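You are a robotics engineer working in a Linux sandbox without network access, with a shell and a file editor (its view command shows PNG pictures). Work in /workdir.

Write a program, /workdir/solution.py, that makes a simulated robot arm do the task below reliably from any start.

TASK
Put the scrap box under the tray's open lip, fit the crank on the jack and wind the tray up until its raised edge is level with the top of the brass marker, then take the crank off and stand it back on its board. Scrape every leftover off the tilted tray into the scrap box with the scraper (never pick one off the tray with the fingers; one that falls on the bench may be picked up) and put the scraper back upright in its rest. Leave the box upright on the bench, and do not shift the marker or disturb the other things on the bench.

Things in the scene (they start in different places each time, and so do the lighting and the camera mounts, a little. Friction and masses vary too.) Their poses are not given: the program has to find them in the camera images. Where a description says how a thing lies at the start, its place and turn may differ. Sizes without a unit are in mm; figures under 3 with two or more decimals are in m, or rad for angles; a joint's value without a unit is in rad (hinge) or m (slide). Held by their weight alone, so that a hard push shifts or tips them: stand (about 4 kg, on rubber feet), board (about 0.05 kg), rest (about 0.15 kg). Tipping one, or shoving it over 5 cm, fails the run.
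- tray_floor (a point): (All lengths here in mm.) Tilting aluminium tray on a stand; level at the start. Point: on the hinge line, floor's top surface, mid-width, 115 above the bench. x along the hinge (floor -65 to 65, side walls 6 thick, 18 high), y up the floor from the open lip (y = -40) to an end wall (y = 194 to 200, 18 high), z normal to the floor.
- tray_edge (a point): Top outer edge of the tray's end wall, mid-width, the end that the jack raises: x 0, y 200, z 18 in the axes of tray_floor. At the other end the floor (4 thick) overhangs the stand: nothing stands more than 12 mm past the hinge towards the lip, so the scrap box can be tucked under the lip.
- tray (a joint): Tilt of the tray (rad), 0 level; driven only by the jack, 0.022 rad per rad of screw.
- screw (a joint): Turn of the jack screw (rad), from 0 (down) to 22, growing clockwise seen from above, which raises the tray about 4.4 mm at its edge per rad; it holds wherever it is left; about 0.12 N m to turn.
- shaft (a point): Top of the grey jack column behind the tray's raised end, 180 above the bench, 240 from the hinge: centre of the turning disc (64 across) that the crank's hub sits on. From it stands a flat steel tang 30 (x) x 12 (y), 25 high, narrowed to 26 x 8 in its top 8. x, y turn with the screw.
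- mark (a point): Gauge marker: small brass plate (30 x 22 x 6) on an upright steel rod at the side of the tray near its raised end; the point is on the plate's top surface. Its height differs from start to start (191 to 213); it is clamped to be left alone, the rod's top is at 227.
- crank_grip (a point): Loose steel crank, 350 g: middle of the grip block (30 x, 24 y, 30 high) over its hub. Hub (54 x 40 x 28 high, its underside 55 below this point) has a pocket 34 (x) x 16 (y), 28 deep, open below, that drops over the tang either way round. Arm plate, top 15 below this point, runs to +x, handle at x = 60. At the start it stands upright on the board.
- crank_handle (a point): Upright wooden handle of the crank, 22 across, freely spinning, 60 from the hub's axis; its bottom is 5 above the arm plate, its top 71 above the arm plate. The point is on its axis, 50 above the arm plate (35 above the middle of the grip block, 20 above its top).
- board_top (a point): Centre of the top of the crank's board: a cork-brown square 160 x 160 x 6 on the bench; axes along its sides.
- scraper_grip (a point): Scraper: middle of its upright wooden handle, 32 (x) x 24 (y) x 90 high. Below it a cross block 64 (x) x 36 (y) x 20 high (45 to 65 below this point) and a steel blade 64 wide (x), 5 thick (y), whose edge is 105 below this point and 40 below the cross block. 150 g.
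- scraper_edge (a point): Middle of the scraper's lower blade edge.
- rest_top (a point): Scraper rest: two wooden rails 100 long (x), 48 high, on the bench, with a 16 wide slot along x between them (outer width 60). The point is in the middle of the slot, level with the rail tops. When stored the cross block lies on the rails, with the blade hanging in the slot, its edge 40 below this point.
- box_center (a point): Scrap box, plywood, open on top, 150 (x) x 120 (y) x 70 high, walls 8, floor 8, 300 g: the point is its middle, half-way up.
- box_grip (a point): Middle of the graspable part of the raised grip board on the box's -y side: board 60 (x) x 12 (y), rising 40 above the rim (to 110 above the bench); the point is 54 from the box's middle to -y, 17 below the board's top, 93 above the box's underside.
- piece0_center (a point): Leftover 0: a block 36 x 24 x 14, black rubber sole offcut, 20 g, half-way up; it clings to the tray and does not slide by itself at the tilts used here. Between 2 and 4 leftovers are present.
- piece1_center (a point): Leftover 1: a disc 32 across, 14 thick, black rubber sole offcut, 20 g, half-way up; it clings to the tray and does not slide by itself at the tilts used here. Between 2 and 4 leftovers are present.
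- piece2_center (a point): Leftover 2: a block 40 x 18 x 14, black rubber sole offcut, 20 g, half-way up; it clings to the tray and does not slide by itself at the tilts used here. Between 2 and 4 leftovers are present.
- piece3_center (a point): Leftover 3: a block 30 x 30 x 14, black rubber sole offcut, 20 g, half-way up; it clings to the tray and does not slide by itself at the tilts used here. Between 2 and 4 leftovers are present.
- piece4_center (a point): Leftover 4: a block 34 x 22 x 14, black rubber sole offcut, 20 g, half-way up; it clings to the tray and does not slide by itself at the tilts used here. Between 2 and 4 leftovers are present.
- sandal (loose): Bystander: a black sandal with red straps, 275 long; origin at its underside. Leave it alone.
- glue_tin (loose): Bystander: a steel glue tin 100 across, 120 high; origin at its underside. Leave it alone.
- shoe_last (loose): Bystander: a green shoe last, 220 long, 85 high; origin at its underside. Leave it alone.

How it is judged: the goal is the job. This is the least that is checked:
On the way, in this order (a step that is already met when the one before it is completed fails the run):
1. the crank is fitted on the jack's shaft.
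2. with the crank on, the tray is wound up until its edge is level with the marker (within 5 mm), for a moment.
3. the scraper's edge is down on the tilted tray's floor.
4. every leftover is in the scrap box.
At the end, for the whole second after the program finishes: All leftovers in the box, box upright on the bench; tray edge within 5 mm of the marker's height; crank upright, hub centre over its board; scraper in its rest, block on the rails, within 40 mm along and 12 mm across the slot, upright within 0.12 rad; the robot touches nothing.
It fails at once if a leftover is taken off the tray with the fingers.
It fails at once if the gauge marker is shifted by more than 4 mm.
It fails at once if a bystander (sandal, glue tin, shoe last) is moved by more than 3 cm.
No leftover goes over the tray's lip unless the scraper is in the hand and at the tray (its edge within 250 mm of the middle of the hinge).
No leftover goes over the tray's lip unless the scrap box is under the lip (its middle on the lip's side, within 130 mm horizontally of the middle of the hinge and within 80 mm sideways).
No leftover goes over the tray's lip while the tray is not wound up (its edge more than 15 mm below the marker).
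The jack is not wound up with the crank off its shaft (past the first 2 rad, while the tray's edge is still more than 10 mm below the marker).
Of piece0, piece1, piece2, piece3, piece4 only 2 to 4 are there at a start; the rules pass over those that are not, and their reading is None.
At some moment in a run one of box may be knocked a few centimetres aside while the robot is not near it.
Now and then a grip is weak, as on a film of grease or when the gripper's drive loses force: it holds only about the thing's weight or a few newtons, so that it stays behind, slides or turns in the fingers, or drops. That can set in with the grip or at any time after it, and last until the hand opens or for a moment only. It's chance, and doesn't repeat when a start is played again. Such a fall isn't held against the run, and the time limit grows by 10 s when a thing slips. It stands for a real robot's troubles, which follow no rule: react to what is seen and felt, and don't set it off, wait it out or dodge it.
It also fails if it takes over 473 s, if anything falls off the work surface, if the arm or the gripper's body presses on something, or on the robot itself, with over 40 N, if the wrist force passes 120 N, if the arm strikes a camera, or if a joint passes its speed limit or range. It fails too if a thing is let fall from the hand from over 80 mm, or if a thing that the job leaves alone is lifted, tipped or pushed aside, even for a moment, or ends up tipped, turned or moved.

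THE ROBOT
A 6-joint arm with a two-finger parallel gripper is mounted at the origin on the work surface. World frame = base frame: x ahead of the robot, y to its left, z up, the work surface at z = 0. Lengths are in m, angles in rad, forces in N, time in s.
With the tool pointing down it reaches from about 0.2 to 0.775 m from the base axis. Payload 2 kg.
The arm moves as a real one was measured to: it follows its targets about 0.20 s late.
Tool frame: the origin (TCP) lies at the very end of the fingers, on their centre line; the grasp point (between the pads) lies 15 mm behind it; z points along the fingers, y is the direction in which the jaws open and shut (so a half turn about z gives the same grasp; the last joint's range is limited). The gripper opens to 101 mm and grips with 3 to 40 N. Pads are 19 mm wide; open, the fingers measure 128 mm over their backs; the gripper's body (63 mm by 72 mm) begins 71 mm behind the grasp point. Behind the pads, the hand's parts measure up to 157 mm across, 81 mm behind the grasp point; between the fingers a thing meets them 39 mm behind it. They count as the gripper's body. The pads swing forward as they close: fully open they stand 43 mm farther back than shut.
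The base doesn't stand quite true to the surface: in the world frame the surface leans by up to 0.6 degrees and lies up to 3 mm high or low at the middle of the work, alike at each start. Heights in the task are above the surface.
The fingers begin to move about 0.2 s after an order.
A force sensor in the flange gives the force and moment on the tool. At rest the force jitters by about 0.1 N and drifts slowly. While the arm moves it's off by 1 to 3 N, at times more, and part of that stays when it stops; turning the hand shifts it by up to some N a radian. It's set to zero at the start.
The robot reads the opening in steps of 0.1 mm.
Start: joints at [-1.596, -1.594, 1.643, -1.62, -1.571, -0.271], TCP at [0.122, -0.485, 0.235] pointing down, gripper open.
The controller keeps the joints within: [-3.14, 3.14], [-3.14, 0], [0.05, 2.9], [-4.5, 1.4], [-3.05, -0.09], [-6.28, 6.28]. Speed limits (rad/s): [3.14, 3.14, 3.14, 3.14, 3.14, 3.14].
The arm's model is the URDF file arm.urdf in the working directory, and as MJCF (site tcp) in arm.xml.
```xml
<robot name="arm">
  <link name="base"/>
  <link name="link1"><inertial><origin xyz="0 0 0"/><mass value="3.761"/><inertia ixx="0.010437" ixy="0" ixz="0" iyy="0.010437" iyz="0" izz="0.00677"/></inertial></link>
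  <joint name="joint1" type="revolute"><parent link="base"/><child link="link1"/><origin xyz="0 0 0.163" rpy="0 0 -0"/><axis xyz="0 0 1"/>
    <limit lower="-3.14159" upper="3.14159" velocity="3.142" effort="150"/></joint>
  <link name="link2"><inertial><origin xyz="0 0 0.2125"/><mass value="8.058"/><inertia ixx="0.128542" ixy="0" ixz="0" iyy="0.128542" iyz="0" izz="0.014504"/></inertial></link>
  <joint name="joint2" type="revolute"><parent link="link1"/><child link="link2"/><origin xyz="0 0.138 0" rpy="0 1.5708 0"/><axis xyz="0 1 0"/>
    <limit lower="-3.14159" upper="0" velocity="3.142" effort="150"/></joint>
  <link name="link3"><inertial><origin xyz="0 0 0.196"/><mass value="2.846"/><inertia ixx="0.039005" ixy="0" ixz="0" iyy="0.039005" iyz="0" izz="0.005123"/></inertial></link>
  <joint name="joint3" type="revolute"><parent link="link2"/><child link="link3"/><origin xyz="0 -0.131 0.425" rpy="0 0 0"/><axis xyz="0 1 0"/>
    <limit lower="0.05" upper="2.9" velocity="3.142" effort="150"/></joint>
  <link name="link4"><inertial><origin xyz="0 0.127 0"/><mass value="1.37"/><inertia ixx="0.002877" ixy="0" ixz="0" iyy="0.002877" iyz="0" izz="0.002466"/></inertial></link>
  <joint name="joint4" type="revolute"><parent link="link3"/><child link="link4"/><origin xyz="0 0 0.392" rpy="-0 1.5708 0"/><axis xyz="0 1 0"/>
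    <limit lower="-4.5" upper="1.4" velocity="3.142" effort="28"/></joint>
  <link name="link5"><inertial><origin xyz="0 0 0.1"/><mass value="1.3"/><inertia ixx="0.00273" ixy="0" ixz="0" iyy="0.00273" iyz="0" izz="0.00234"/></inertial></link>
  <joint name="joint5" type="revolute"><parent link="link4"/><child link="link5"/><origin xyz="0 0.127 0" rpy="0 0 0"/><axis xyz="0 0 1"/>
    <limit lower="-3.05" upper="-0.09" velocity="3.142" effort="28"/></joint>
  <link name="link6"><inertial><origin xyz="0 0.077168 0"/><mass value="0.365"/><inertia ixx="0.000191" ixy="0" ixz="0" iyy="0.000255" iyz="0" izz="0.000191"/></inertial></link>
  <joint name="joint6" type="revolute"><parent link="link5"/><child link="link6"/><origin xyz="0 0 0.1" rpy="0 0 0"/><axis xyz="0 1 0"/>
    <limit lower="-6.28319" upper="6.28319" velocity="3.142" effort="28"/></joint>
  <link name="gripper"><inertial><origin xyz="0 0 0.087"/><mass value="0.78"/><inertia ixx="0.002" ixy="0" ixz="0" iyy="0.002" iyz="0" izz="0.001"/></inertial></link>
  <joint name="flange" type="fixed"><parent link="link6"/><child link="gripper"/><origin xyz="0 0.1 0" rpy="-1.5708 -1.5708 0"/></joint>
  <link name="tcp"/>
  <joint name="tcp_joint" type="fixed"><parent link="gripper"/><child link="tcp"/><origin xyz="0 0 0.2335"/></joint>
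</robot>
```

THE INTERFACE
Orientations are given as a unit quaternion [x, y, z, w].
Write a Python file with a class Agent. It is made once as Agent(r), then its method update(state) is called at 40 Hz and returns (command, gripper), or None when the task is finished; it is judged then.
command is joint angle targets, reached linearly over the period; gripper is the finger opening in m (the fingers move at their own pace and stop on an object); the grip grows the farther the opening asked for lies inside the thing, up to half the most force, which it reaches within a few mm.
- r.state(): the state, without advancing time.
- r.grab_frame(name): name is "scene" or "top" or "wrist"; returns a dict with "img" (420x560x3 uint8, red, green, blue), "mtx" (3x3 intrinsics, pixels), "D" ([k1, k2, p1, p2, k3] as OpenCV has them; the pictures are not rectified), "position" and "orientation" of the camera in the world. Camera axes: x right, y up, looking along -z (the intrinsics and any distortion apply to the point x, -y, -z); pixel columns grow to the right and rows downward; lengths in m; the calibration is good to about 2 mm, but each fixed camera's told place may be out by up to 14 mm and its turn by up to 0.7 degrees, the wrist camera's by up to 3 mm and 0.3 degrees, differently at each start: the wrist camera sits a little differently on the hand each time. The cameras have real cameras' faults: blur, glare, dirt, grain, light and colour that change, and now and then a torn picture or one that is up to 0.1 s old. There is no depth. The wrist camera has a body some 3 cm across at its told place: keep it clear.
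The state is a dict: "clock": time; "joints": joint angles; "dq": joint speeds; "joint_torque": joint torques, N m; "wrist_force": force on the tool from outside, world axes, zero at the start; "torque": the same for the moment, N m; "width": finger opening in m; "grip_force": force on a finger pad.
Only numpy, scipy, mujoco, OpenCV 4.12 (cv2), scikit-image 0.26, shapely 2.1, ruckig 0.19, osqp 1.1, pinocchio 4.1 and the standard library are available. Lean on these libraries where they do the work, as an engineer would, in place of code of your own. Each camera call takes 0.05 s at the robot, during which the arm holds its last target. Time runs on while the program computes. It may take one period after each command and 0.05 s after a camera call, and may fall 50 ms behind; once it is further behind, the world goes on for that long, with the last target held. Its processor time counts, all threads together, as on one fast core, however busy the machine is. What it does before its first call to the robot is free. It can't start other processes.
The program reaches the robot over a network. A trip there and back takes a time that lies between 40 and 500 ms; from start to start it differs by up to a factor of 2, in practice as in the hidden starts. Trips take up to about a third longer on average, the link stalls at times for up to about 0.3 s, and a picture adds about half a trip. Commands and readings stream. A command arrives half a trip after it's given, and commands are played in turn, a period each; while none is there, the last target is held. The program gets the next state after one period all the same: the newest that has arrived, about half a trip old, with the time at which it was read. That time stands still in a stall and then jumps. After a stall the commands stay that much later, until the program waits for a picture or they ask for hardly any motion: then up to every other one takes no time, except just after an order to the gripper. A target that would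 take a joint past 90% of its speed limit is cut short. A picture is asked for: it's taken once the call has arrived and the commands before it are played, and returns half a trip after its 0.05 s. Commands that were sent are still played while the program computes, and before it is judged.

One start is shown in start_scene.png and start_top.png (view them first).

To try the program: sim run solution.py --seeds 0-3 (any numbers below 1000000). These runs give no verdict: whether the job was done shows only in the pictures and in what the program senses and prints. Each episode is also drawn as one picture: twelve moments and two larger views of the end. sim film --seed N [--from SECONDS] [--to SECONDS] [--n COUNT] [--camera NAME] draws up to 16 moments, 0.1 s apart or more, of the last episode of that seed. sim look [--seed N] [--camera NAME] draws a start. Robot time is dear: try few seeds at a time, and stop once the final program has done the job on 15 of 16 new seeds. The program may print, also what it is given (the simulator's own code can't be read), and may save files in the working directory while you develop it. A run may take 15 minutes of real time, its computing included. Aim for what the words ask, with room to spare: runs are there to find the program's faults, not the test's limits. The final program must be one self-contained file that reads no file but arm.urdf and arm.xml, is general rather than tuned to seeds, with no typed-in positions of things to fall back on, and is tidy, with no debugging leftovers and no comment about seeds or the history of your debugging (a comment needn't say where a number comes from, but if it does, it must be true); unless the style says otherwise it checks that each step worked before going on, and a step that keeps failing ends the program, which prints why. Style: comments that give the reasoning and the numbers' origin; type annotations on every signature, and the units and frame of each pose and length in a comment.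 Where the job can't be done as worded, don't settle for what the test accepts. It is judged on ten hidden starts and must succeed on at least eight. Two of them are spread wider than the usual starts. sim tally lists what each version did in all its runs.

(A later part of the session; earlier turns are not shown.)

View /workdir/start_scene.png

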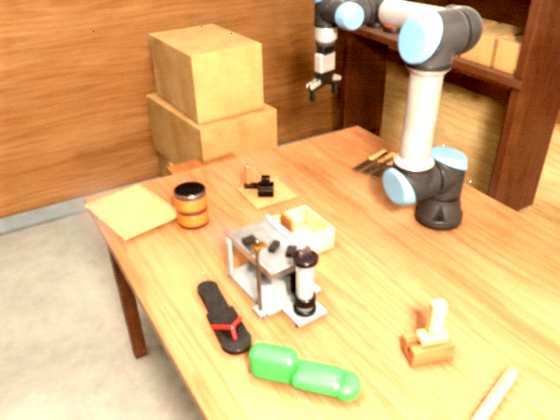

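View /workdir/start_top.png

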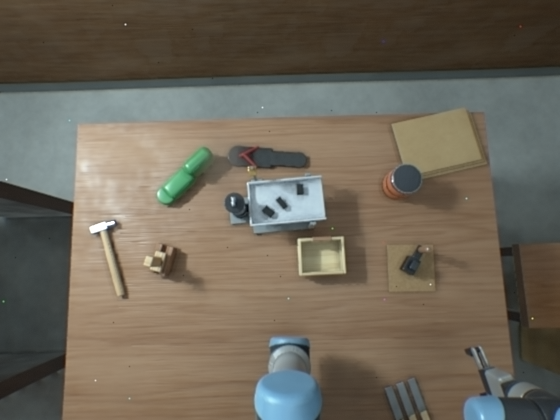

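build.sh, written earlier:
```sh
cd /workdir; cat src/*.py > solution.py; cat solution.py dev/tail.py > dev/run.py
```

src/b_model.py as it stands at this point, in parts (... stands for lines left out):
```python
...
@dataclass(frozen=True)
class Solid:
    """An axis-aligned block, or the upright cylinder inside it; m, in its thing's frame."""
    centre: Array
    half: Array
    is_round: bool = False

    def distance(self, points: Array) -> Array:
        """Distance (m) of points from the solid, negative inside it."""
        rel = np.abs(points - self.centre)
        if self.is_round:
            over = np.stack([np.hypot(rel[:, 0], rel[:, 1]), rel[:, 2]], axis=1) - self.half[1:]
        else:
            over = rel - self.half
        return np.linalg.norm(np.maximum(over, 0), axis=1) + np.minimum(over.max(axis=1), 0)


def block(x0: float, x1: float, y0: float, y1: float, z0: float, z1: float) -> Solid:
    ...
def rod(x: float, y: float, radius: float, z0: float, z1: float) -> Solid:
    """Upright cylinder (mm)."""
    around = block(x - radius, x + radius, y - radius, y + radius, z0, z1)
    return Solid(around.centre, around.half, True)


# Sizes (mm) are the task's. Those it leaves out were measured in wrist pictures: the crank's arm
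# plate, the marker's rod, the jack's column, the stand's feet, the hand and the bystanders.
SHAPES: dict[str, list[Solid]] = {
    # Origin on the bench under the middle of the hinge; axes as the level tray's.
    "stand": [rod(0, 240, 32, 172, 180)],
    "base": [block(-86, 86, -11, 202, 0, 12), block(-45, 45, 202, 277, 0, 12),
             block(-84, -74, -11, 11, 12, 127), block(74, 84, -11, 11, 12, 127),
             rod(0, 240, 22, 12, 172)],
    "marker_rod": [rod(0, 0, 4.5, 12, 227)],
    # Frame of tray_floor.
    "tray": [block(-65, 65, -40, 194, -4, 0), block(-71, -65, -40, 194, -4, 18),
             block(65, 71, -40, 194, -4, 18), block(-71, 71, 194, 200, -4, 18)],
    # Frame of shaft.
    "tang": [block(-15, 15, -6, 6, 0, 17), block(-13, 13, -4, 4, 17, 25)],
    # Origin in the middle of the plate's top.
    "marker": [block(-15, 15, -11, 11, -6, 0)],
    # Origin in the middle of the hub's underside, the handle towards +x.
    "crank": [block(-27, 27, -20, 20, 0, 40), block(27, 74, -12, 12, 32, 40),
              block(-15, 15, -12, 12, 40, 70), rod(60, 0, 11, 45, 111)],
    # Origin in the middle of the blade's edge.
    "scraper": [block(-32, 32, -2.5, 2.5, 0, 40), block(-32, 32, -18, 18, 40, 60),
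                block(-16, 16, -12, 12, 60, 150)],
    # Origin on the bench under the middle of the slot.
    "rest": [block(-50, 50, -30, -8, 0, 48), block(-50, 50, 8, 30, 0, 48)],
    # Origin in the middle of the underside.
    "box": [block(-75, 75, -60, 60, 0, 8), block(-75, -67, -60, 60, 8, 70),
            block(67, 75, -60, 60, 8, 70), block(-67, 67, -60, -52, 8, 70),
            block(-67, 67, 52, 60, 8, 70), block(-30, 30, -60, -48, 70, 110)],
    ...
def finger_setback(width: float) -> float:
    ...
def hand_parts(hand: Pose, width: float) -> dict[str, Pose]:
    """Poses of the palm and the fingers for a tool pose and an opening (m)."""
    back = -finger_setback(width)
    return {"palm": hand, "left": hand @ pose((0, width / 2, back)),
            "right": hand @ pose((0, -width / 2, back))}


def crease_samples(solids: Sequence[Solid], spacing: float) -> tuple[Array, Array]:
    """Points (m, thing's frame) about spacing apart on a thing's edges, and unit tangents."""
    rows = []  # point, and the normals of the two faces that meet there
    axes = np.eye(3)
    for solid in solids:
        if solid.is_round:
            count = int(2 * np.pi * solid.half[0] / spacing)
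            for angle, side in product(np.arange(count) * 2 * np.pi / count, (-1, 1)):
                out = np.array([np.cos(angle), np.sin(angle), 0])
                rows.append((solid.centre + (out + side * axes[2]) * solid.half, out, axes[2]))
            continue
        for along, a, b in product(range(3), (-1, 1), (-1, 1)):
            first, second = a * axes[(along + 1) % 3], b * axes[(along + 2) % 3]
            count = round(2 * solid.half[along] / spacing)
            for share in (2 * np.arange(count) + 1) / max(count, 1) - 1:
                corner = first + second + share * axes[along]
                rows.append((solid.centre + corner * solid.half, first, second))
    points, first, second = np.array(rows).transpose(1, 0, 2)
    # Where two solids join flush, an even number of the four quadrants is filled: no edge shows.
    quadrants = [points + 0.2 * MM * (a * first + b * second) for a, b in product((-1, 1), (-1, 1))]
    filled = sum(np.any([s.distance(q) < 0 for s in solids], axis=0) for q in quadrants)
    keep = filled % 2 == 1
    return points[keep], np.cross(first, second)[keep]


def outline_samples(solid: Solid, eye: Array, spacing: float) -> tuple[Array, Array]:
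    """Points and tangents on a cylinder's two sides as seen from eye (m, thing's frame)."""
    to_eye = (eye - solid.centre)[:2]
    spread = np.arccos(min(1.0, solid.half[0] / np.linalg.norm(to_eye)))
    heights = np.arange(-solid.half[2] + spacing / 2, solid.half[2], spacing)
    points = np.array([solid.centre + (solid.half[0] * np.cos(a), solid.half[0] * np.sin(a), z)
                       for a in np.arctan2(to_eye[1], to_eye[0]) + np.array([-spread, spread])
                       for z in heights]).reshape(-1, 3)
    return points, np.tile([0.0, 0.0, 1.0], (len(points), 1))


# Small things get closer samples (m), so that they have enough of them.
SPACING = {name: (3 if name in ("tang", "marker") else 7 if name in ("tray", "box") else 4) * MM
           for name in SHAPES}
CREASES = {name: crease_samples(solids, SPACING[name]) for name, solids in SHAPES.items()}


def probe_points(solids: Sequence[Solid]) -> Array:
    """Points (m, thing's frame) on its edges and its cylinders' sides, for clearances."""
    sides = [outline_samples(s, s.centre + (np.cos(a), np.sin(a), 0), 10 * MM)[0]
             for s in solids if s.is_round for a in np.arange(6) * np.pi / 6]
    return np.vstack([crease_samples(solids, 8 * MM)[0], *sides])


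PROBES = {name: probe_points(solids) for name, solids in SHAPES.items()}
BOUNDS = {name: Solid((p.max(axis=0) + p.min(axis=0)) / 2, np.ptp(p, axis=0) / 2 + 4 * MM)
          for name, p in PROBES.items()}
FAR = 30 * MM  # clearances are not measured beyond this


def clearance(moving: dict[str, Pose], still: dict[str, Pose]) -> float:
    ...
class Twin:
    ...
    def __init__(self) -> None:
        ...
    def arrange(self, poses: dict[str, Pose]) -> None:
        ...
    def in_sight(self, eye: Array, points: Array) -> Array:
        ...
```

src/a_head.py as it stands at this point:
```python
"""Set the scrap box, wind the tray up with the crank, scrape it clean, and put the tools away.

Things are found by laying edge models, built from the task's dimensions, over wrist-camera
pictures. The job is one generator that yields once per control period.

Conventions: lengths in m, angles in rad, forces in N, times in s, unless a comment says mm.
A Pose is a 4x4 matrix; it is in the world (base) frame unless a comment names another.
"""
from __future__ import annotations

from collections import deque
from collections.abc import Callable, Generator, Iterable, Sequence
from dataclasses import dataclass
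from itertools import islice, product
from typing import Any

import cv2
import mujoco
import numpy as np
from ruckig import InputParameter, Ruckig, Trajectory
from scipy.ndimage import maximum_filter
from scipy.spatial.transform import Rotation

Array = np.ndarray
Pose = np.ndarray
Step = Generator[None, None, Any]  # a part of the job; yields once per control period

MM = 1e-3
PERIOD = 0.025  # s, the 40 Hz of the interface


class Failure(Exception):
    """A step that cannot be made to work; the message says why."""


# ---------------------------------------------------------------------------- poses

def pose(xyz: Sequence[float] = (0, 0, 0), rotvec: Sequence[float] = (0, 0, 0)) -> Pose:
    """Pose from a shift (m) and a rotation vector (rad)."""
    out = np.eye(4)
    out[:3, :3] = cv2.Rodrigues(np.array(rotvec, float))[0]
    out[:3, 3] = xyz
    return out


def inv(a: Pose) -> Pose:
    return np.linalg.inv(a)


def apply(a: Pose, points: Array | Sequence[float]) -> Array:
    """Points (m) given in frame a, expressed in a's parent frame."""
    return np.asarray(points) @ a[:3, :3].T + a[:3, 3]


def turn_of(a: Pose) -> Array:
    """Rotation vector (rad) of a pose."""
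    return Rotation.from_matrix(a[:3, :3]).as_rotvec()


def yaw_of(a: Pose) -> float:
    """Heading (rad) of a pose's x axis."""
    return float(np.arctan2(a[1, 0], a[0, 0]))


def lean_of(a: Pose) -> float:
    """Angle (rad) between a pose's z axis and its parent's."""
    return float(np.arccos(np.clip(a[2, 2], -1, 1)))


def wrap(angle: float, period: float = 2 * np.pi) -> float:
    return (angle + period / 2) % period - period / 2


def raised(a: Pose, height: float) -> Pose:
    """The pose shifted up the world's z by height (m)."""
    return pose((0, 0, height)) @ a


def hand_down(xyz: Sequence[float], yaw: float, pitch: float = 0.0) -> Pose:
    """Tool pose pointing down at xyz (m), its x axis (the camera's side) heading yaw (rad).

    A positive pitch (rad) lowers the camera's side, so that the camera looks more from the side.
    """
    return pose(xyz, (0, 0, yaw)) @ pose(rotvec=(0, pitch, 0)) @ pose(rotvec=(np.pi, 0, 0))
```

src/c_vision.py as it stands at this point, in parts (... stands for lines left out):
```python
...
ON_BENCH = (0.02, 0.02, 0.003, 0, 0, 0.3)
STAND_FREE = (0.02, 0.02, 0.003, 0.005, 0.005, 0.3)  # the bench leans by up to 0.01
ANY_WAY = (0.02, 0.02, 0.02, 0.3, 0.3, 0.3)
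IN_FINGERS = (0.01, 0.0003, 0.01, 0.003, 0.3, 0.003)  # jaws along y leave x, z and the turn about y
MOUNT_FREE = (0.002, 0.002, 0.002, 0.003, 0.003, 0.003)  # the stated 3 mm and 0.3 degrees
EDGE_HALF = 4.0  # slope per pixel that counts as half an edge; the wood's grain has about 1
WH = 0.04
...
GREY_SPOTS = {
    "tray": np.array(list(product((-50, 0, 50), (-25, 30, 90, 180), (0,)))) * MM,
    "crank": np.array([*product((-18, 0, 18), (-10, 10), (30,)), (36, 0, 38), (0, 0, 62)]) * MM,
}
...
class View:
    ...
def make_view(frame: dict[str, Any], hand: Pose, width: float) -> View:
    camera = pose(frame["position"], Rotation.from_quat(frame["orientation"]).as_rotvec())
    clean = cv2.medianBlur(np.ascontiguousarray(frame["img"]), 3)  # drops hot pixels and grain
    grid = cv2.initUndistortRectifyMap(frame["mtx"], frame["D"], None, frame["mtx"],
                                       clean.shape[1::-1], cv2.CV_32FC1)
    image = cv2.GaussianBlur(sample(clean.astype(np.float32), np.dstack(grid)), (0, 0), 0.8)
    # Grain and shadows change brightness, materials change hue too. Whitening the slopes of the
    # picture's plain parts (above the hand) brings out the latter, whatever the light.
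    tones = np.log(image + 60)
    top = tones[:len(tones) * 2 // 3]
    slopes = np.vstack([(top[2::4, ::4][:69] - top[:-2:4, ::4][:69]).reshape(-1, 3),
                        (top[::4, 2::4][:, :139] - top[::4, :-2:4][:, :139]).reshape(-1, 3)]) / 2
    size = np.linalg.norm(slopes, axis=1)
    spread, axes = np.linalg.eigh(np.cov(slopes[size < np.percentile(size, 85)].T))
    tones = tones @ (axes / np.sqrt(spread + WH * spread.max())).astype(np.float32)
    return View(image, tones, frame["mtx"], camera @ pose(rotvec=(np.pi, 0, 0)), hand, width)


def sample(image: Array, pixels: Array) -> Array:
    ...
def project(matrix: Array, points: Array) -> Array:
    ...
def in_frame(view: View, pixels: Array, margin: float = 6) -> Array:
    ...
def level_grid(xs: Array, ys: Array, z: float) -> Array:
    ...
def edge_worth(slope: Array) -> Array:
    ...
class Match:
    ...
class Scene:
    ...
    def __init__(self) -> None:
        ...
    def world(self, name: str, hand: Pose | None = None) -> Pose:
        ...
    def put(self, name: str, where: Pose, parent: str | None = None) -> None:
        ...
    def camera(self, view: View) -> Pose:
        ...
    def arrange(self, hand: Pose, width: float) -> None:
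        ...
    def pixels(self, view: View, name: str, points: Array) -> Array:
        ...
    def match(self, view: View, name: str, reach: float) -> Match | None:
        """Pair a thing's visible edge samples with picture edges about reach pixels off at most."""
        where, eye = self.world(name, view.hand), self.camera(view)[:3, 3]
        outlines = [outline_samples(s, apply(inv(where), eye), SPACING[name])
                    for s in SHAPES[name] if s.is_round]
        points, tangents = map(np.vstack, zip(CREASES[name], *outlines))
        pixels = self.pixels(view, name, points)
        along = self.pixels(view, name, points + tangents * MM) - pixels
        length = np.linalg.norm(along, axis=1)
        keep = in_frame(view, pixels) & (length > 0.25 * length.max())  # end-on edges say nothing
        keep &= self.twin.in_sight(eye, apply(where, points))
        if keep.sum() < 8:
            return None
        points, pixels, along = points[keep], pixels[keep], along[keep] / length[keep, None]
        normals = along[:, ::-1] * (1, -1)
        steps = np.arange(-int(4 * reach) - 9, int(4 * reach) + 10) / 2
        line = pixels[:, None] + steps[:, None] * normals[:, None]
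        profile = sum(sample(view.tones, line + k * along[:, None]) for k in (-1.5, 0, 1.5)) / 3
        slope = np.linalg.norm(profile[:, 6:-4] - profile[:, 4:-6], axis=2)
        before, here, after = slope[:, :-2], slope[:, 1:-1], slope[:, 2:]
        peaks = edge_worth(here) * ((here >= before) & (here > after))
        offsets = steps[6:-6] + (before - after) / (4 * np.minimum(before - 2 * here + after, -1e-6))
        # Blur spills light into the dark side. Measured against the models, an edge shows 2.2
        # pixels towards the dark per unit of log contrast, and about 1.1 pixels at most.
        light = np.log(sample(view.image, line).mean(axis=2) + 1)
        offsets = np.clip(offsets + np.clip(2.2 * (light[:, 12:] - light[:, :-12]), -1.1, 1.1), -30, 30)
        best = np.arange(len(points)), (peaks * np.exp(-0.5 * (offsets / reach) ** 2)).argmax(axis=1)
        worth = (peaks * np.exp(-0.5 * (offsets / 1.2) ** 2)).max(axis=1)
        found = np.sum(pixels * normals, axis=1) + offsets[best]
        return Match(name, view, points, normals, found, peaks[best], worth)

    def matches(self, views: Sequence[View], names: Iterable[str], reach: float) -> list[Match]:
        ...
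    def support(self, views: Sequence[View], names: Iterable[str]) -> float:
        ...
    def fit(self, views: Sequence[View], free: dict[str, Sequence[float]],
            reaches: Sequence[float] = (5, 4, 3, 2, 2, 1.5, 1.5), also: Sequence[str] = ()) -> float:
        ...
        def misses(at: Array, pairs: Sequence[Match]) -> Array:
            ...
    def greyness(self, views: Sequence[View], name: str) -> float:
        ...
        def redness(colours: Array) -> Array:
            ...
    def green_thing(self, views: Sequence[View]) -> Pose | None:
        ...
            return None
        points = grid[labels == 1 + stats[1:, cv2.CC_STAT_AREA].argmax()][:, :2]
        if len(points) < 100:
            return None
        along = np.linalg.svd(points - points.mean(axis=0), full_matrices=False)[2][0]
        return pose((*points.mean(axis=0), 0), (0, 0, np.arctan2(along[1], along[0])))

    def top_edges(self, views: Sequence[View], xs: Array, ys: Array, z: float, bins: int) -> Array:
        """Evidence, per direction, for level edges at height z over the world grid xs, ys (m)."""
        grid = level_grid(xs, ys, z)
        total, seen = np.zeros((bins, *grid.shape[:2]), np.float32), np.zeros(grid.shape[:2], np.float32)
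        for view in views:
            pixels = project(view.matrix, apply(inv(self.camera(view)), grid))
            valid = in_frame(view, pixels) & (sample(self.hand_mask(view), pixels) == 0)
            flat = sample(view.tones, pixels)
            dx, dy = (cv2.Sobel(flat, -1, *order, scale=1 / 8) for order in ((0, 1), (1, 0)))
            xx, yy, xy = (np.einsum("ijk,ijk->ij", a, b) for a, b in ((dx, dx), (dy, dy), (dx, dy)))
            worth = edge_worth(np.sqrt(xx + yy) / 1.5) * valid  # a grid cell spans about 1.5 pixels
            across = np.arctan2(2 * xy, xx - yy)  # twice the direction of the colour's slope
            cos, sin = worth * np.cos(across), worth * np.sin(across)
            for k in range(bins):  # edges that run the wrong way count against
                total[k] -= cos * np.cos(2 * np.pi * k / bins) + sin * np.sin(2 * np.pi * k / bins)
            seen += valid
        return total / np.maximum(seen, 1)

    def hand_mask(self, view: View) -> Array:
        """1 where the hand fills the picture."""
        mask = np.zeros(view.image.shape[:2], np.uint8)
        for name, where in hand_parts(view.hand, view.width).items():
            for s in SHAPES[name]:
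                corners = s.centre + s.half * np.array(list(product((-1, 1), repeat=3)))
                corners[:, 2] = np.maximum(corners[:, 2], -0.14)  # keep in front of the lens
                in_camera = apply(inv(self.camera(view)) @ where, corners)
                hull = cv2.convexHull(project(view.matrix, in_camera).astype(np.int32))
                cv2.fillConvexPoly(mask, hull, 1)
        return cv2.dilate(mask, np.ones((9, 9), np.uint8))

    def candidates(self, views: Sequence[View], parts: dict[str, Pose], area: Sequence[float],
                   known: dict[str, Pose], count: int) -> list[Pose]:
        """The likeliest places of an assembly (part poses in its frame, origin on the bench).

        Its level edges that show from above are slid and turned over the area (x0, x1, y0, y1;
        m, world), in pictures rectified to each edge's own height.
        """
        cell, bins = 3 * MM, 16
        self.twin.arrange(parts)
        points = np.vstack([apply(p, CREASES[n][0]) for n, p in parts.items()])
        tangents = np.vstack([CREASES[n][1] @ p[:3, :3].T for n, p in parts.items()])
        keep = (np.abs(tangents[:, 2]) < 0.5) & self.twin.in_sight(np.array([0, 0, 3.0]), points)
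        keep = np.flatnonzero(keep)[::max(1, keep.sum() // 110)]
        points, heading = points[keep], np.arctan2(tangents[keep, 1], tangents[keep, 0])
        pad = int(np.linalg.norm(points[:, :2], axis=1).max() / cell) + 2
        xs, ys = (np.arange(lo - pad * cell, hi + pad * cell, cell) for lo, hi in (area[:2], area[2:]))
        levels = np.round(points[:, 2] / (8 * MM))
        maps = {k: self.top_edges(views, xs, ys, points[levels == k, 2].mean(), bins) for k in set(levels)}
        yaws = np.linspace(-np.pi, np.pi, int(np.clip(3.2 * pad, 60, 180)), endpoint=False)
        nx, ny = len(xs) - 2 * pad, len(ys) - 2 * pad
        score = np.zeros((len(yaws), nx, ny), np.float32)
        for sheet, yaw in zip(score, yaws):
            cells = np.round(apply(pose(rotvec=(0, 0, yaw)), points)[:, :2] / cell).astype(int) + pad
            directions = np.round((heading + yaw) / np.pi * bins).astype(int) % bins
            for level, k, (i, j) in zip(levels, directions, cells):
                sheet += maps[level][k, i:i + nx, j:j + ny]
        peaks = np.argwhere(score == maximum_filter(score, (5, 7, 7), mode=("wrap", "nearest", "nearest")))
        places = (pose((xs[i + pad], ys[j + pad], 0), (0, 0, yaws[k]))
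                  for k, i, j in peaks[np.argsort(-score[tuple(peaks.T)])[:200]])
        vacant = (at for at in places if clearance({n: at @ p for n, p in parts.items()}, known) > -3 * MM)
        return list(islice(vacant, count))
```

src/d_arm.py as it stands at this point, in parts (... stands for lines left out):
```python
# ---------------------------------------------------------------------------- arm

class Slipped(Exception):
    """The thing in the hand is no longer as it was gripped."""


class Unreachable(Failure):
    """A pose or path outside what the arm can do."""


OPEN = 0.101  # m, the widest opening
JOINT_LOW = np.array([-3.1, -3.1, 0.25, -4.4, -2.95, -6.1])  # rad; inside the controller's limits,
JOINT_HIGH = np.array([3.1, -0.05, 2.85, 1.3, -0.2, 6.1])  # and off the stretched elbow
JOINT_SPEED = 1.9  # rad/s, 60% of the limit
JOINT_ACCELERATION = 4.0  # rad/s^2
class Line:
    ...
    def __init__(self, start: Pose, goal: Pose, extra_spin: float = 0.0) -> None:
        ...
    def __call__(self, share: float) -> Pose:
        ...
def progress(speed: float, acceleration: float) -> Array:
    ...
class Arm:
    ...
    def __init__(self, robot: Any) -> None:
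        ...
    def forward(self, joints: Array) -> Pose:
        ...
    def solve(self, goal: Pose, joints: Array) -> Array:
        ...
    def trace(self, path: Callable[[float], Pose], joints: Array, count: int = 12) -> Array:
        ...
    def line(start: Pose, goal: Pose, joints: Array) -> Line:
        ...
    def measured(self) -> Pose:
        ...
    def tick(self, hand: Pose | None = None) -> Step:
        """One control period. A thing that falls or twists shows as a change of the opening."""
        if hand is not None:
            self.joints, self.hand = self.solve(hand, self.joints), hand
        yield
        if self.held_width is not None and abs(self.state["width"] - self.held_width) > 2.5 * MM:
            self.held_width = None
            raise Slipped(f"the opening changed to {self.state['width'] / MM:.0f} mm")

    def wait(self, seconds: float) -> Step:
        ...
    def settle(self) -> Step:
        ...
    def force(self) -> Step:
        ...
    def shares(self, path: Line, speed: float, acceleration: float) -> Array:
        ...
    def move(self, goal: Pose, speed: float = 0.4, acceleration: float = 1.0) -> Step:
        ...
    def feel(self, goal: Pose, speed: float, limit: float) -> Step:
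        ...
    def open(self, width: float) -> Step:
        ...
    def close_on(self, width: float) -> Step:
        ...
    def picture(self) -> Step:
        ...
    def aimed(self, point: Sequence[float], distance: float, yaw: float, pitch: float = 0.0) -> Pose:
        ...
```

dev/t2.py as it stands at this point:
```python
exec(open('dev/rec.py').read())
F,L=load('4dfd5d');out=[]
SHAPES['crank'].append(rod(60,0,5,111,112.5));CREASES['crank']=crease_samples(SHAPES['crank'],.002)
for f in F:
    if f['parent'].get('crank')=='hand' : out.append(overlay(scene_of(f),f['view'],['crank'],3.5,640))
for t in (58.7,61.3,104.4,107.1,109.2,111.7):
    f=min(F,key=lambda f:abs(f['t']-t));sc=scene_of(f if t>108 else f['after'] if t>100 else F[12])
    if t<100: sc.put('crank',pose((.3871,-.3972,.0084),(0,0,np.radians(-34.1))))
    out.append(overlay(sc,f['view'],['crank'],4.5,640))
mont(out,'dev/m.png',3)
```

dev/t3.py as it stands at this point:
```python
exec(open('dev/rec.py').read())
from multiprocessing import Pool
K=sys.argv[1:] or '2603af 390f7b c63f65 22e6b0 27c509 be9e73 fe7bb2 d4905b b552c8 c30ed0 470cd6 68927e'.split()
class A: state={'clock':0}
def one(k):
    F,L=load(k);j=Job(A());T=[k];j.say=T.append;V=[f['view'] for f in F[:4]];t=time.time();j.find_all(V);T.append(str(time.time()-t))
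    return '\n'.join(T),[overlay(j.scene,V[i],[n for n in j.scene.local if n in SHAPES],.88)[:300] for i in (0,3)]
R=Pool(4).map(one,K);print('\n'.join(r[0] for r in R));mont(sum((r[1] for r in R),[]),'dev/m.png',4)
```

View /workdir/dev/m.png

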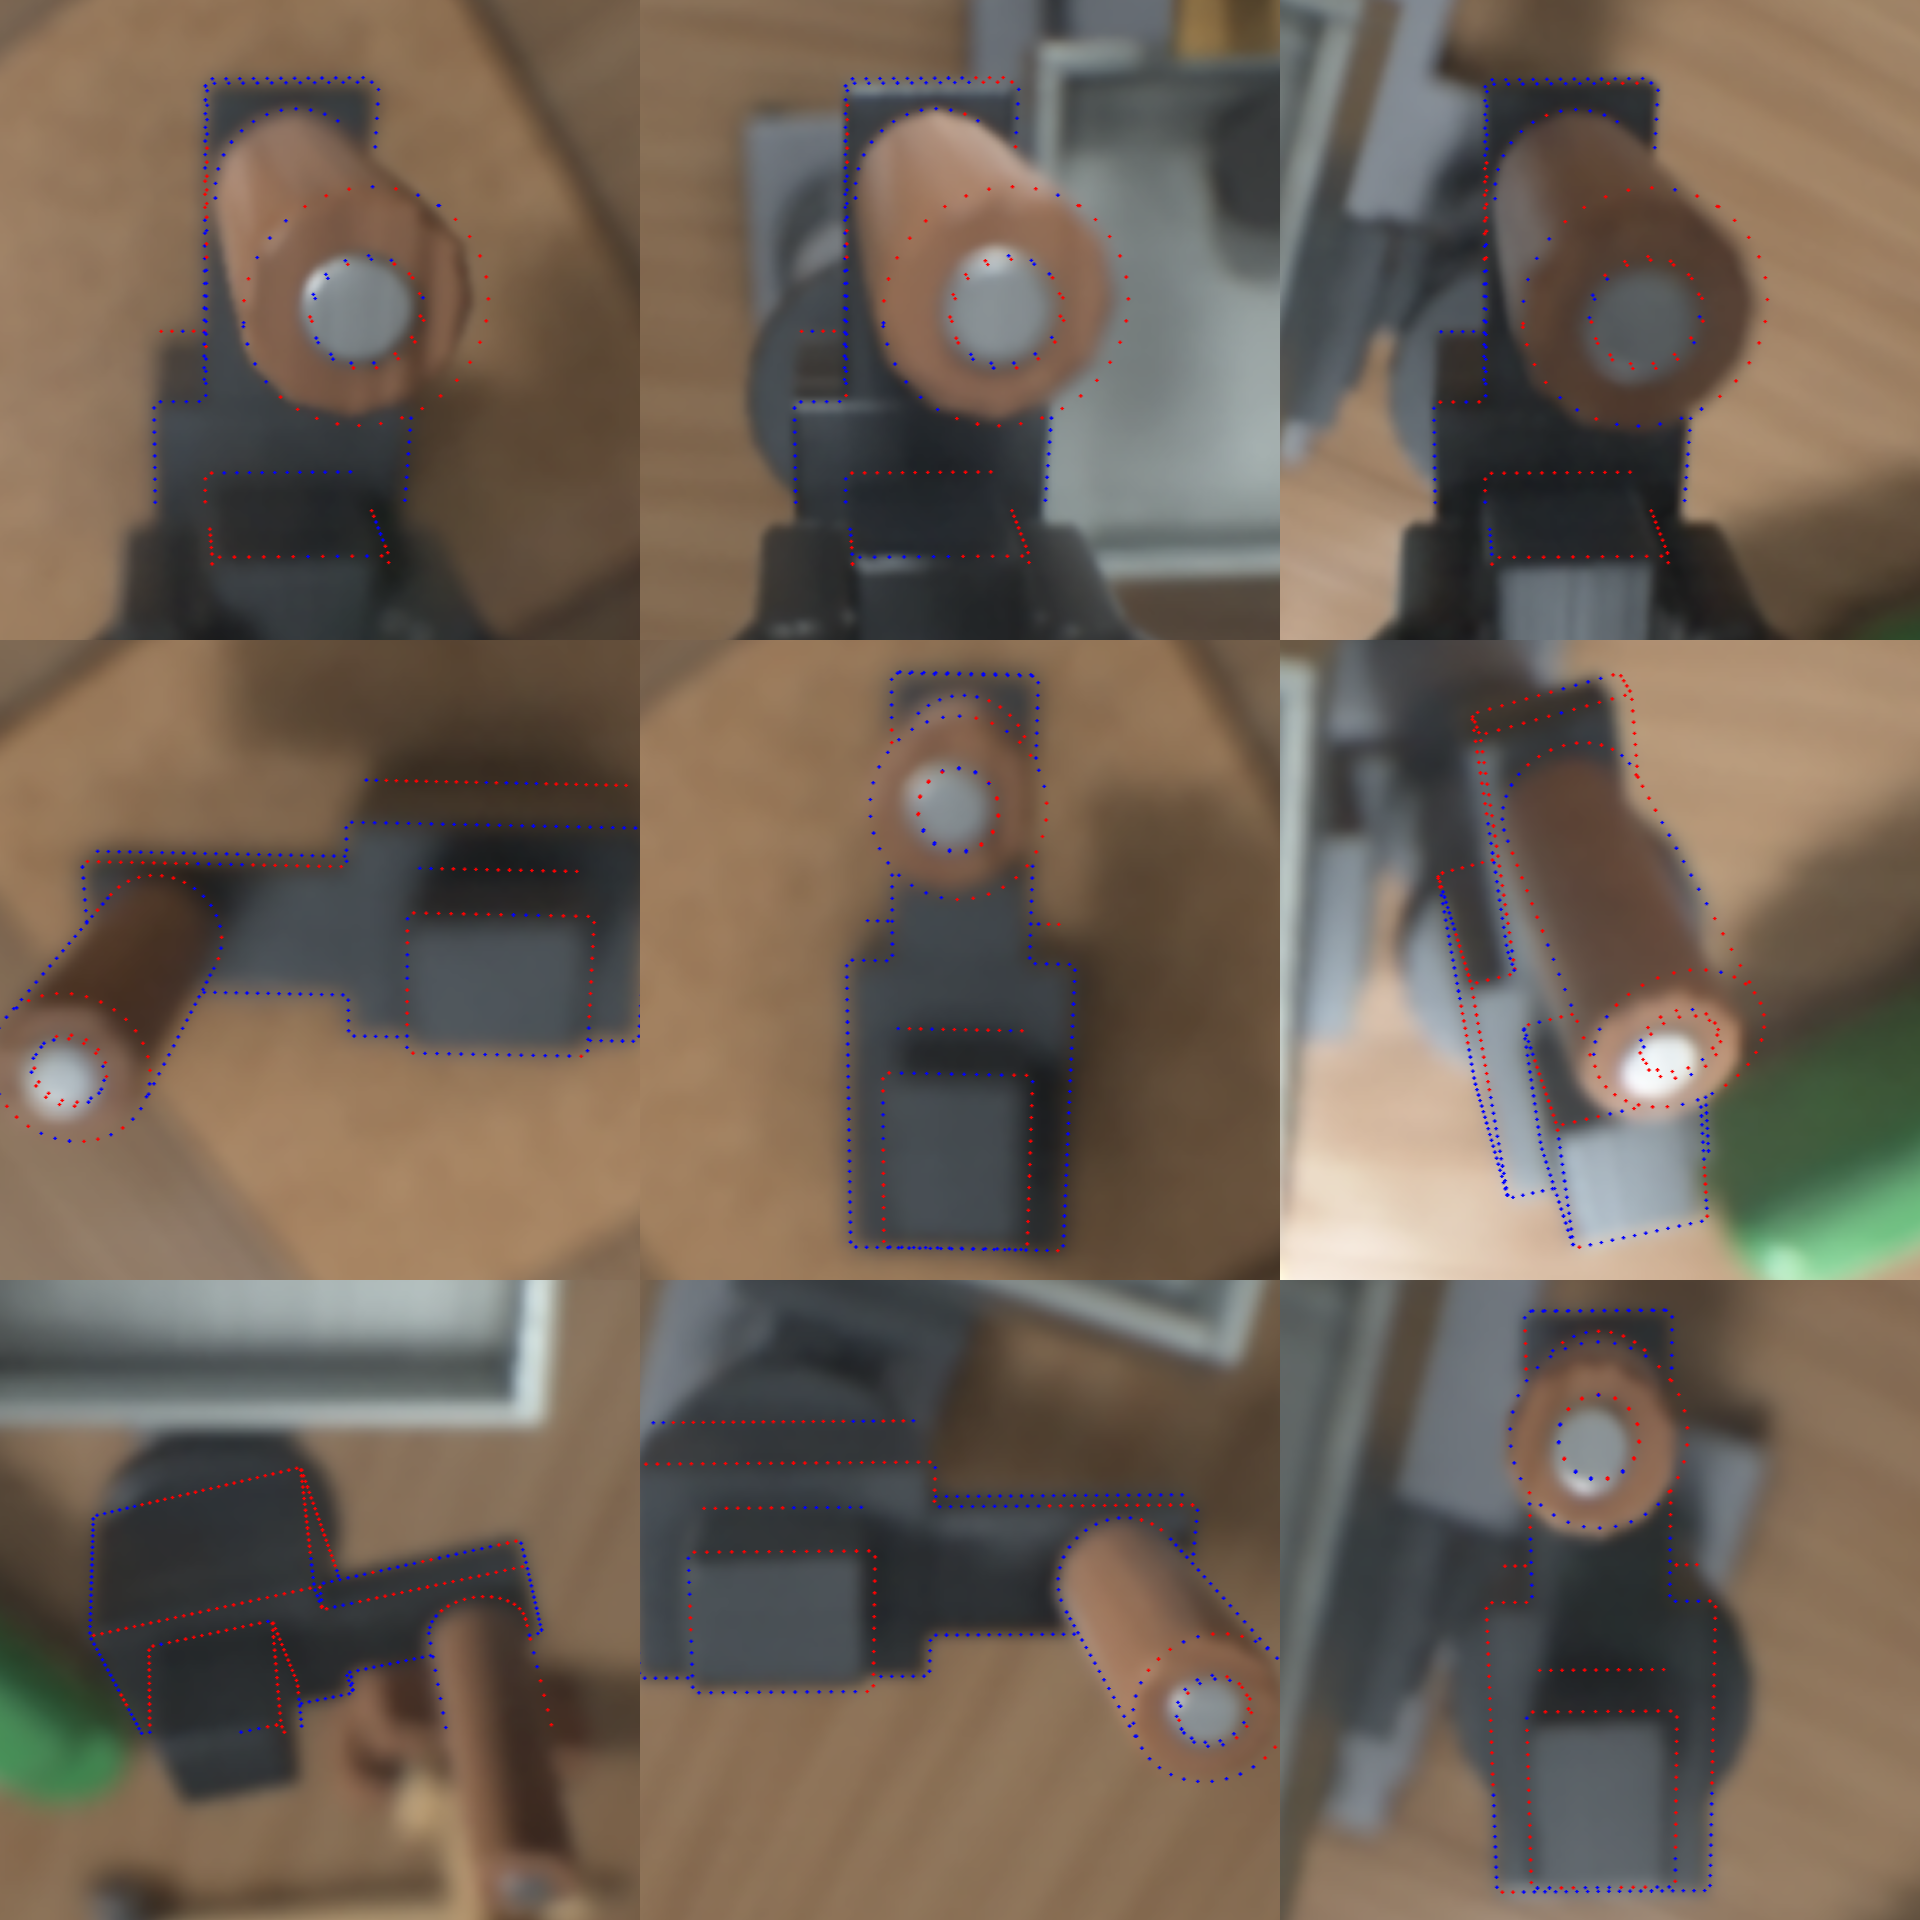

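```bash
cd /workdir; python - <<'E'
p='src/b_model.py';s=open(p).read()
s=s.replace("rod(60, 0, 11, 45, 111)]","rod(60, 0, 10.5, 45, 111), rod(60, 0, 5, 111, 112)]")
s=s.replace("block(-30, 30, -60, -48, 70, 110)","block(-30, 30, -60, -48, 55, 110)")
s=s.replace('''    def distance(self''','''    @property
    def spacing(self) -> float:
        """Distance (m) between edge samples: closer on small parts, so that they count too."""
        return float(np.clip(self.half.max() / 9, 2.5 * MM, 8 * MM))

    def distance(self''')
s=s.replace("def crease_samples(solids: Sequence[Solid], spacing: float)","def crease_samples(solids: Sequence[Solid])").replace("about spacing apart on","on")
s=s.replace("solid.half[0] / spacing","solid.half[0] / solid.spacing").replace("count = round(2 * solid.half[along] / spacing)","count = round(2 * solid.half[along] / solid.spacing)")
s=s.replace("eye: Array, spacing: float)","eye: Array)").replace("np.arange(-solid.half[2] + spacing / 2, solid.half[2], spacing)","np.arange(-solid.half[2] + solid.spacing / 2, solid.half[2], solid.spacing)")
a=s.index("# Small things get");b=s.index("def probe_points")
s=s[:a]+s[b:]
s=s.replace(", 0), 10 * MM)[0]",", 0))[0]").replace("crease_samples(solids, 8 * MM)[0]","crease_samples(solids)[0][::2]")
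s=s.replace("PROBES = {",'''def resting_poses(name: str, centre_of_mass: Sequence[float]) -> list[Pose]:
    """The ways a thing can lie on level ground at z = 0, its centre of mass (m) over the origin.

    These are the faces of its hull that lie under the centre of mass, give or take 6 mm.
    """
    hull, poses = ConvexHull(CREASES[name][0]), []
    for *normal, offset in hull.equations:
        height = -(np.dot(normal, centre_of_mass) + offset)
        turn = pose(rotvec=Rotation.align_vectors([(0, 0, -1)], [normal])[0].as_rotvec())
        lying = raised(turn @ pose(-np.array(centre_of_mass)), height)
        points = apply(lying, CREASES[name][0])
        foot = MultiPoint(points[points[:, 2] < 0.8 * MM, :2]).convex_hull
        if foot.area > 200 * MM**2 and foot.distance(Point(0, 0)) < 6 * MM:
            poses.append((foot.area, lying))
    distinct: list[Pose] = []
    for _, lying in sorted(poses, key=lambda p: -p[0]):
        if all(lying[2, :3] @ other[2, :3] < 0.98 for other in distinct):
            distinct.append(lying)
    return distinct


CREASES = {name: crease_samples(solids) for name, solids in SHAPES.items()}
PROBES = {''')
open(p,'w').write(s)
p='src/a_head.py';s=open(p).read()
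s=s.replace("from scipy.spatial.transform import Rotation\n","from scipy.spatial import ConvexHull\nfrom scipy.spatial.transform import Rotation\nfrom shapely import MultiPoint, Point\n")
s=s.replace('''class Failure(Exception):
    """A step that cannot be made to work; the message says why."""
''','''class Failure(Exception):
    """The job cannot go on; the message says why."""


class Setback(Exception):
    """A step went wrong in a way that may be put right; the message says how."""
''')
open(p,'w').write(s)

p='src/c_vision.py';s=open(p).read()
s=s.replace("apply(inv(where), eye), SPACING[name])","apply(inv(where), eye))").replace("WH = 0.04\n","").replace("WH * spread","0.04 * spread")
a=s.index("    def top_edges");b=s.index("        total, seen = np.zeros((bins")
s=s[:a]+'''    def level_edges(self, views: Sequence[View], grid: Array, bins: int) -> Array:
        """Evidence, per direction, for edges lying in the plane of a grid of points (m, world)."""
'''+s[b:]
a=s.index("    def candidates")
s=s[:a]+'''    def candidates(self, views: Sequence[View], layouts: Sequence[dict[str, Pose]], ground: Pose,
                   area: Sequence[float], count: int) -> list[dict[str, Pose]]:
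        """For each layout (things' poses about an origin on the ground), its likeliest places.

        The edges that show from above are slid and turned over the area (x0, x1, y0, y1; m, in
        the ground's frame), in pictures rectified to each edge's own height.
        """
        cell, storey, bins, found = 3 * MM, 6 * MM, 16, []
        known = {n: self.world(n) for n in self.local
                 if n in SHAPES and n not in layouts[0] and self.parent.get(n) != "hand"}
        outlines = []
        for layout in layouts:
            self.twin.arrange(layout)
            points = np.vstack([apply(p, CREASES[n][0]) for n, p in layout.items()])
            tangents = np.vstack([CREASES[n][1] @ p[:3, :3].T for n, p in layout.items()])
            keep = (np.abs(tangents[:, 2]) < 0.9) & self.twin.in_sight(np.array([0, 0, 3.0]), points)
            keep = np.flatnonzero(keep)[::max(1, keep.sum() // 100)]
            outlines.append((points[keep], np.arctan2(tangents[keep, 1], tangents[keep, 0])))
        pad = int(max(np.linalg.norm(p[:, :2], axis=1).max() for p, _ in outlines) / cell) + 2
        xs, ys = (np.arange(lo - pad * cell, hi + pad * cell, cell) for lo, hi in (area[:2], area[2:]))
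        nx, ny = len(xs) - 2 * pad, len(ys) - 2 * pad
        yaws = np.linspace(-np.pi, np.pi, int(np.clip(3.2 * pad, 60, 180)), endpoint=False)
        maps: dict[float, Array] = {}
        for layout, (points, heading) in zip(layouts, outlines):
            levels = np.round(points[:, 2] / storey) * storey
            for z in set(levels) - set(maps):
                maps[z] = self.level_edges(views, apply(ground, level_grid(xs, ys, z)), bins)
            score = np.zeros((len(yaws), nx, ny), np.float32)
            for sheet, yaw in zip(score, yaws):
                cells = np.round(apply(pose(rotvec=(0, 0, yaw)), points)[:, :2] / cell).astype(int) + pad
                directions = np.round((heading + yaw) / np.pi * bins).astype(int) % bins
                for z, k, (i, j) in zip(levels, directions, cells):
                    sheet += maps[z][k, i:i + nx, j:j + ny]
            best_near = maximum_filter(score, (5, 7, 7), mode=("wrap", "nearest", "nearest"))
            peaks = np.argwhere(score == best_near)
            places = (ground @ pose((xs[i + pad], ys[j + pad], 0), (0, 0, yaws[k]))
                      for k, i, j in peaks[np.argsort(-score[tuple(peaks.T)])[:20 * count]])
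            placed = ({n: at @ p for n, p in layout.items()} for at in places)
            found += islice((p for p in placed if clearance(p, known) > -2.5 * MM), count)
        return found

    def choose(self, views: Sequence[View], starts: Sequence[dict[str, Pose]],
               free: dict[str, Sequence[float]], fits: int = 99) -> float:
        """Fit from each start (poses in the parents' frames), keep the best, return its support.

        If there are more starts than fits, those that the pictures support least are passed over.
        """
        def rate(start: dict[str, Pose], reaches: Sequence[float]) -> tuple[float, dict[str, Pose]]:
            self.local.update(start)
            support = self.fit(views, free, reaches, [n for n in start if n not in free])
            support *= np.prod([self.greyness(views, n) for n in start if n in GREY_SPOTS])
            return float(support), {n: self.local[n] for n in start}

        if len(starts) > fits:
            starts = sorted(starts, key=lambda start: -rate(start, ())[0])[:fits]
        support, best = max((rate(start, (3, 2, 2, 1.5)) for start in starts), key=lambda r: r[0])
        self.local.update(best)
        return support

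    def darkness(self, views: Sequence[View], grid: Array) -> Array:
        """How much darker (0 to 1) than its surroundings each point of a 2 mm grid (m, world) is.

        The least over the views that see it counts, so the hand's own shadow does not; NaN if none do.
        """
        maps = []
        for view in views:
            self.arrange(view.hand, view.width)
            pixels = project(view.matrix, apply(inv(self.camera(view)), grid))
            seen = self.twin.in_sight(self.camera(view)[:3, 3], grid.reshape(-1, 3)).reshape(grid.shape[:2])
            seen &= in_frame(view, pixels) & (sample(self.hand_mask(view), pixels) == 0)
            seen = cv2.erode(seen.astype(np.uint8), np.ones((3, 3), np.uint8)) > 0
            light = cv2.GaussianBlur(sample(view.image, pixels).mean(axis=2), (0, 0), 1.0) * seen
            # Closing over 54 mm fills in anything of a leftover's size with the floor around it.
            floor = cv2.morphologyEx(light, cv2.MORPH_CLOSE, np.ones((27, 27), np.uint8))
            maps.append(np.where(seen, 1 - (light + 1) / (floor + 1), np.nan))
        return np.fmin.reduce(maps)


'''
s=s.replace('''    def hand_mask(self, view: View) -> Array:
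        """1 where the hand fills the picture."""
''','''    def hand_mask(self, view: View) -> Array:
        """1 where the hand fills the picture."""
''')
open(p,'w').write(s)

p='src/d_arm.py';s=open(p).read()
s=s.replace('''class Slipped(Exception):
    """The thing in the hand is no longer as it was gripped."""


class Unreachable(Failure):''','class Unreachable(Setback):').replace('''raise Slipped(f"the opening changed to''','''raise Setback(f"the grip was lost: the opening changed to''')
open(p,'w').write(s)
E
sh dev/build.sh; cat > dev/t2.py <<'E'
exec(open('dev/rec.py').read())
for n,c in(('crank',(.012,0,.038)),('scraper',(0,0,.058))):
    print(n,len(CREASES[n][0]))
    for p in resting_poses(n,c):print(p[2])
K='2603af 390f7b c63f65 22e6b0 27c509 be9e73 fe7bb2 d4905b b552c8 c30ed0 470cd6 68927e'.split();out=[]
for k in K:
    F,L=load(k);V=[f['view'] for f in F];sc=Scene()
    C=sc.candidates(V,[{'stand':pose(),'tray':HINGE,'base':pose()}],pose(),(.5,.7,-.2,0),3)
    sc.put('stand',pose());sc.put('tray',HINGE,'stand');sc.put('base',pose(),'stand')
    sc.choose(V,[{'stand':c['stand'],'tray':HINGE,'base':pose()} for c in C],{'stand':ON_BENCH})
    g=apply(sc.world('tray'),level_grid(np.arange(-.062,.063,.002),np.arange(-.04,.193,.002),.01))
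    D=sc.darkness(V[1:3],g);I=cv2.applyColorMap(np.uint8(np.nan_to_num(D)*400 .real if 0 else np.clip(np.nan_to_num(D)*400,0,255)),cv2.COLORMAP_JET);I[np.isnan(D)]=128;out.append(cv2.copyMakeBorder(I,1,1,1,1,0))
mont(out,'dev/m.png',4,4)
E
python dev/t2.py
```

View /workdir/dev/m.png

```text
crank 474
[ 0.   -0.99 -0.13  0.03]
[ 0.    0.99 -0.13  0.03]
[0. 0. 1. 0.]
[-0.56  0.    0.83  0.02]
[1.   0.   0.   0.03]
[ 0.54  0.   -0.84  0.07]
[-1.    0.   -0.05  0.08]
[ 0.93  0.   -0.37  0.04]
scraper 366
[ 0.   -1.   -0.07  0.02]
[ 0.    1.   -0.07  0.02]
[ 0.98  0.   -0.18  0.04]
[-0.98  0.   -0.18  0.04]
[-0.    0.   -1.    0.15]
[0. 0. 1. 0.]
```

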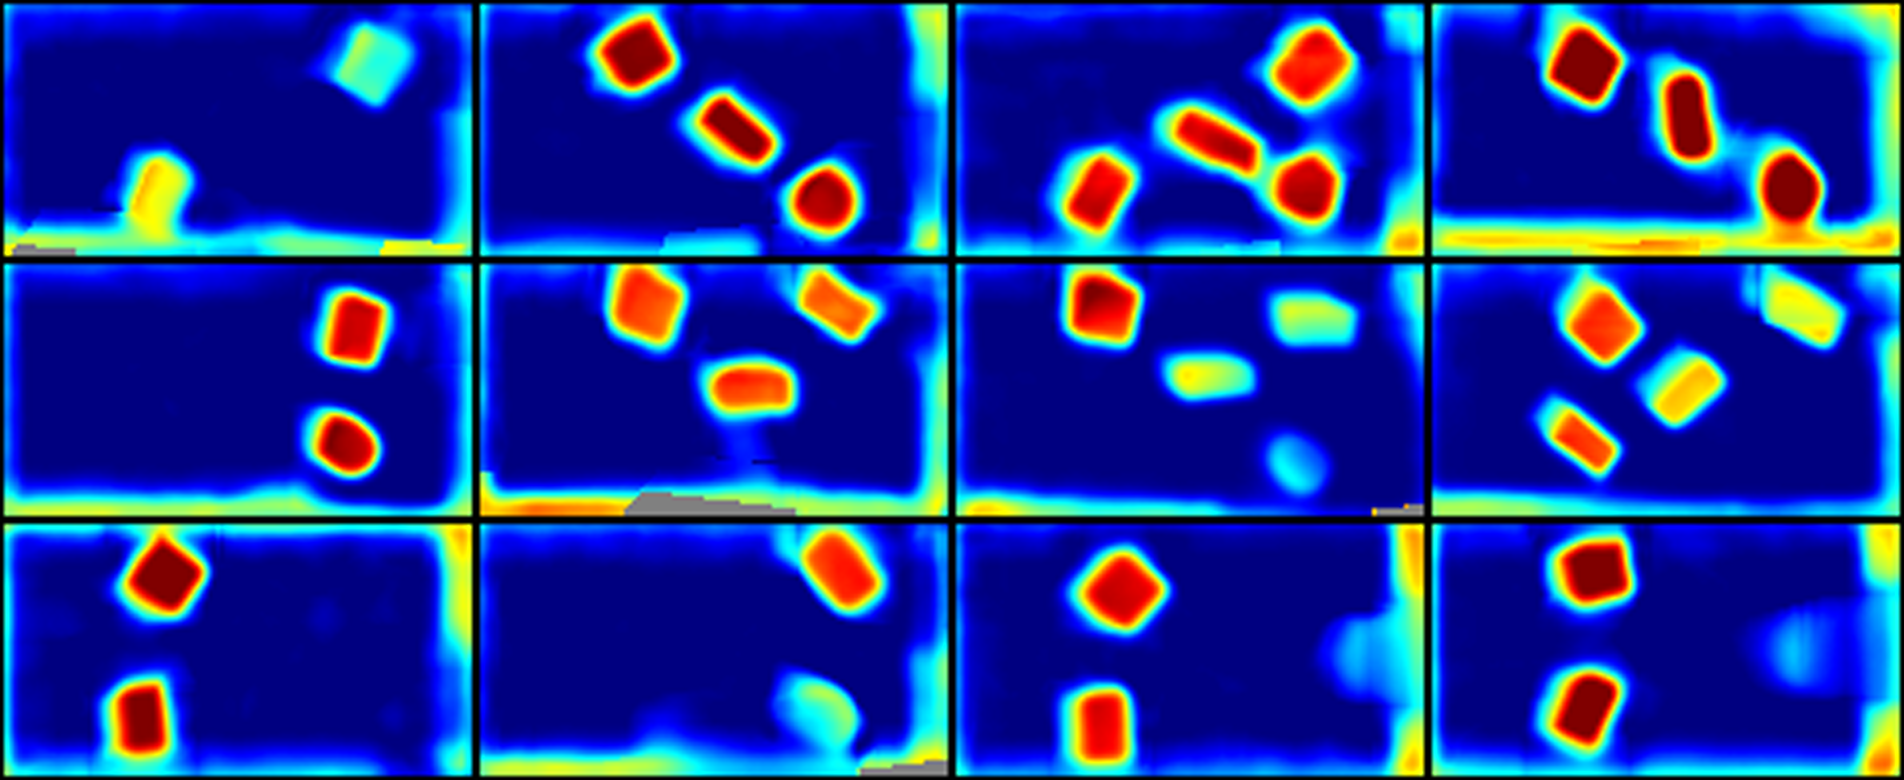

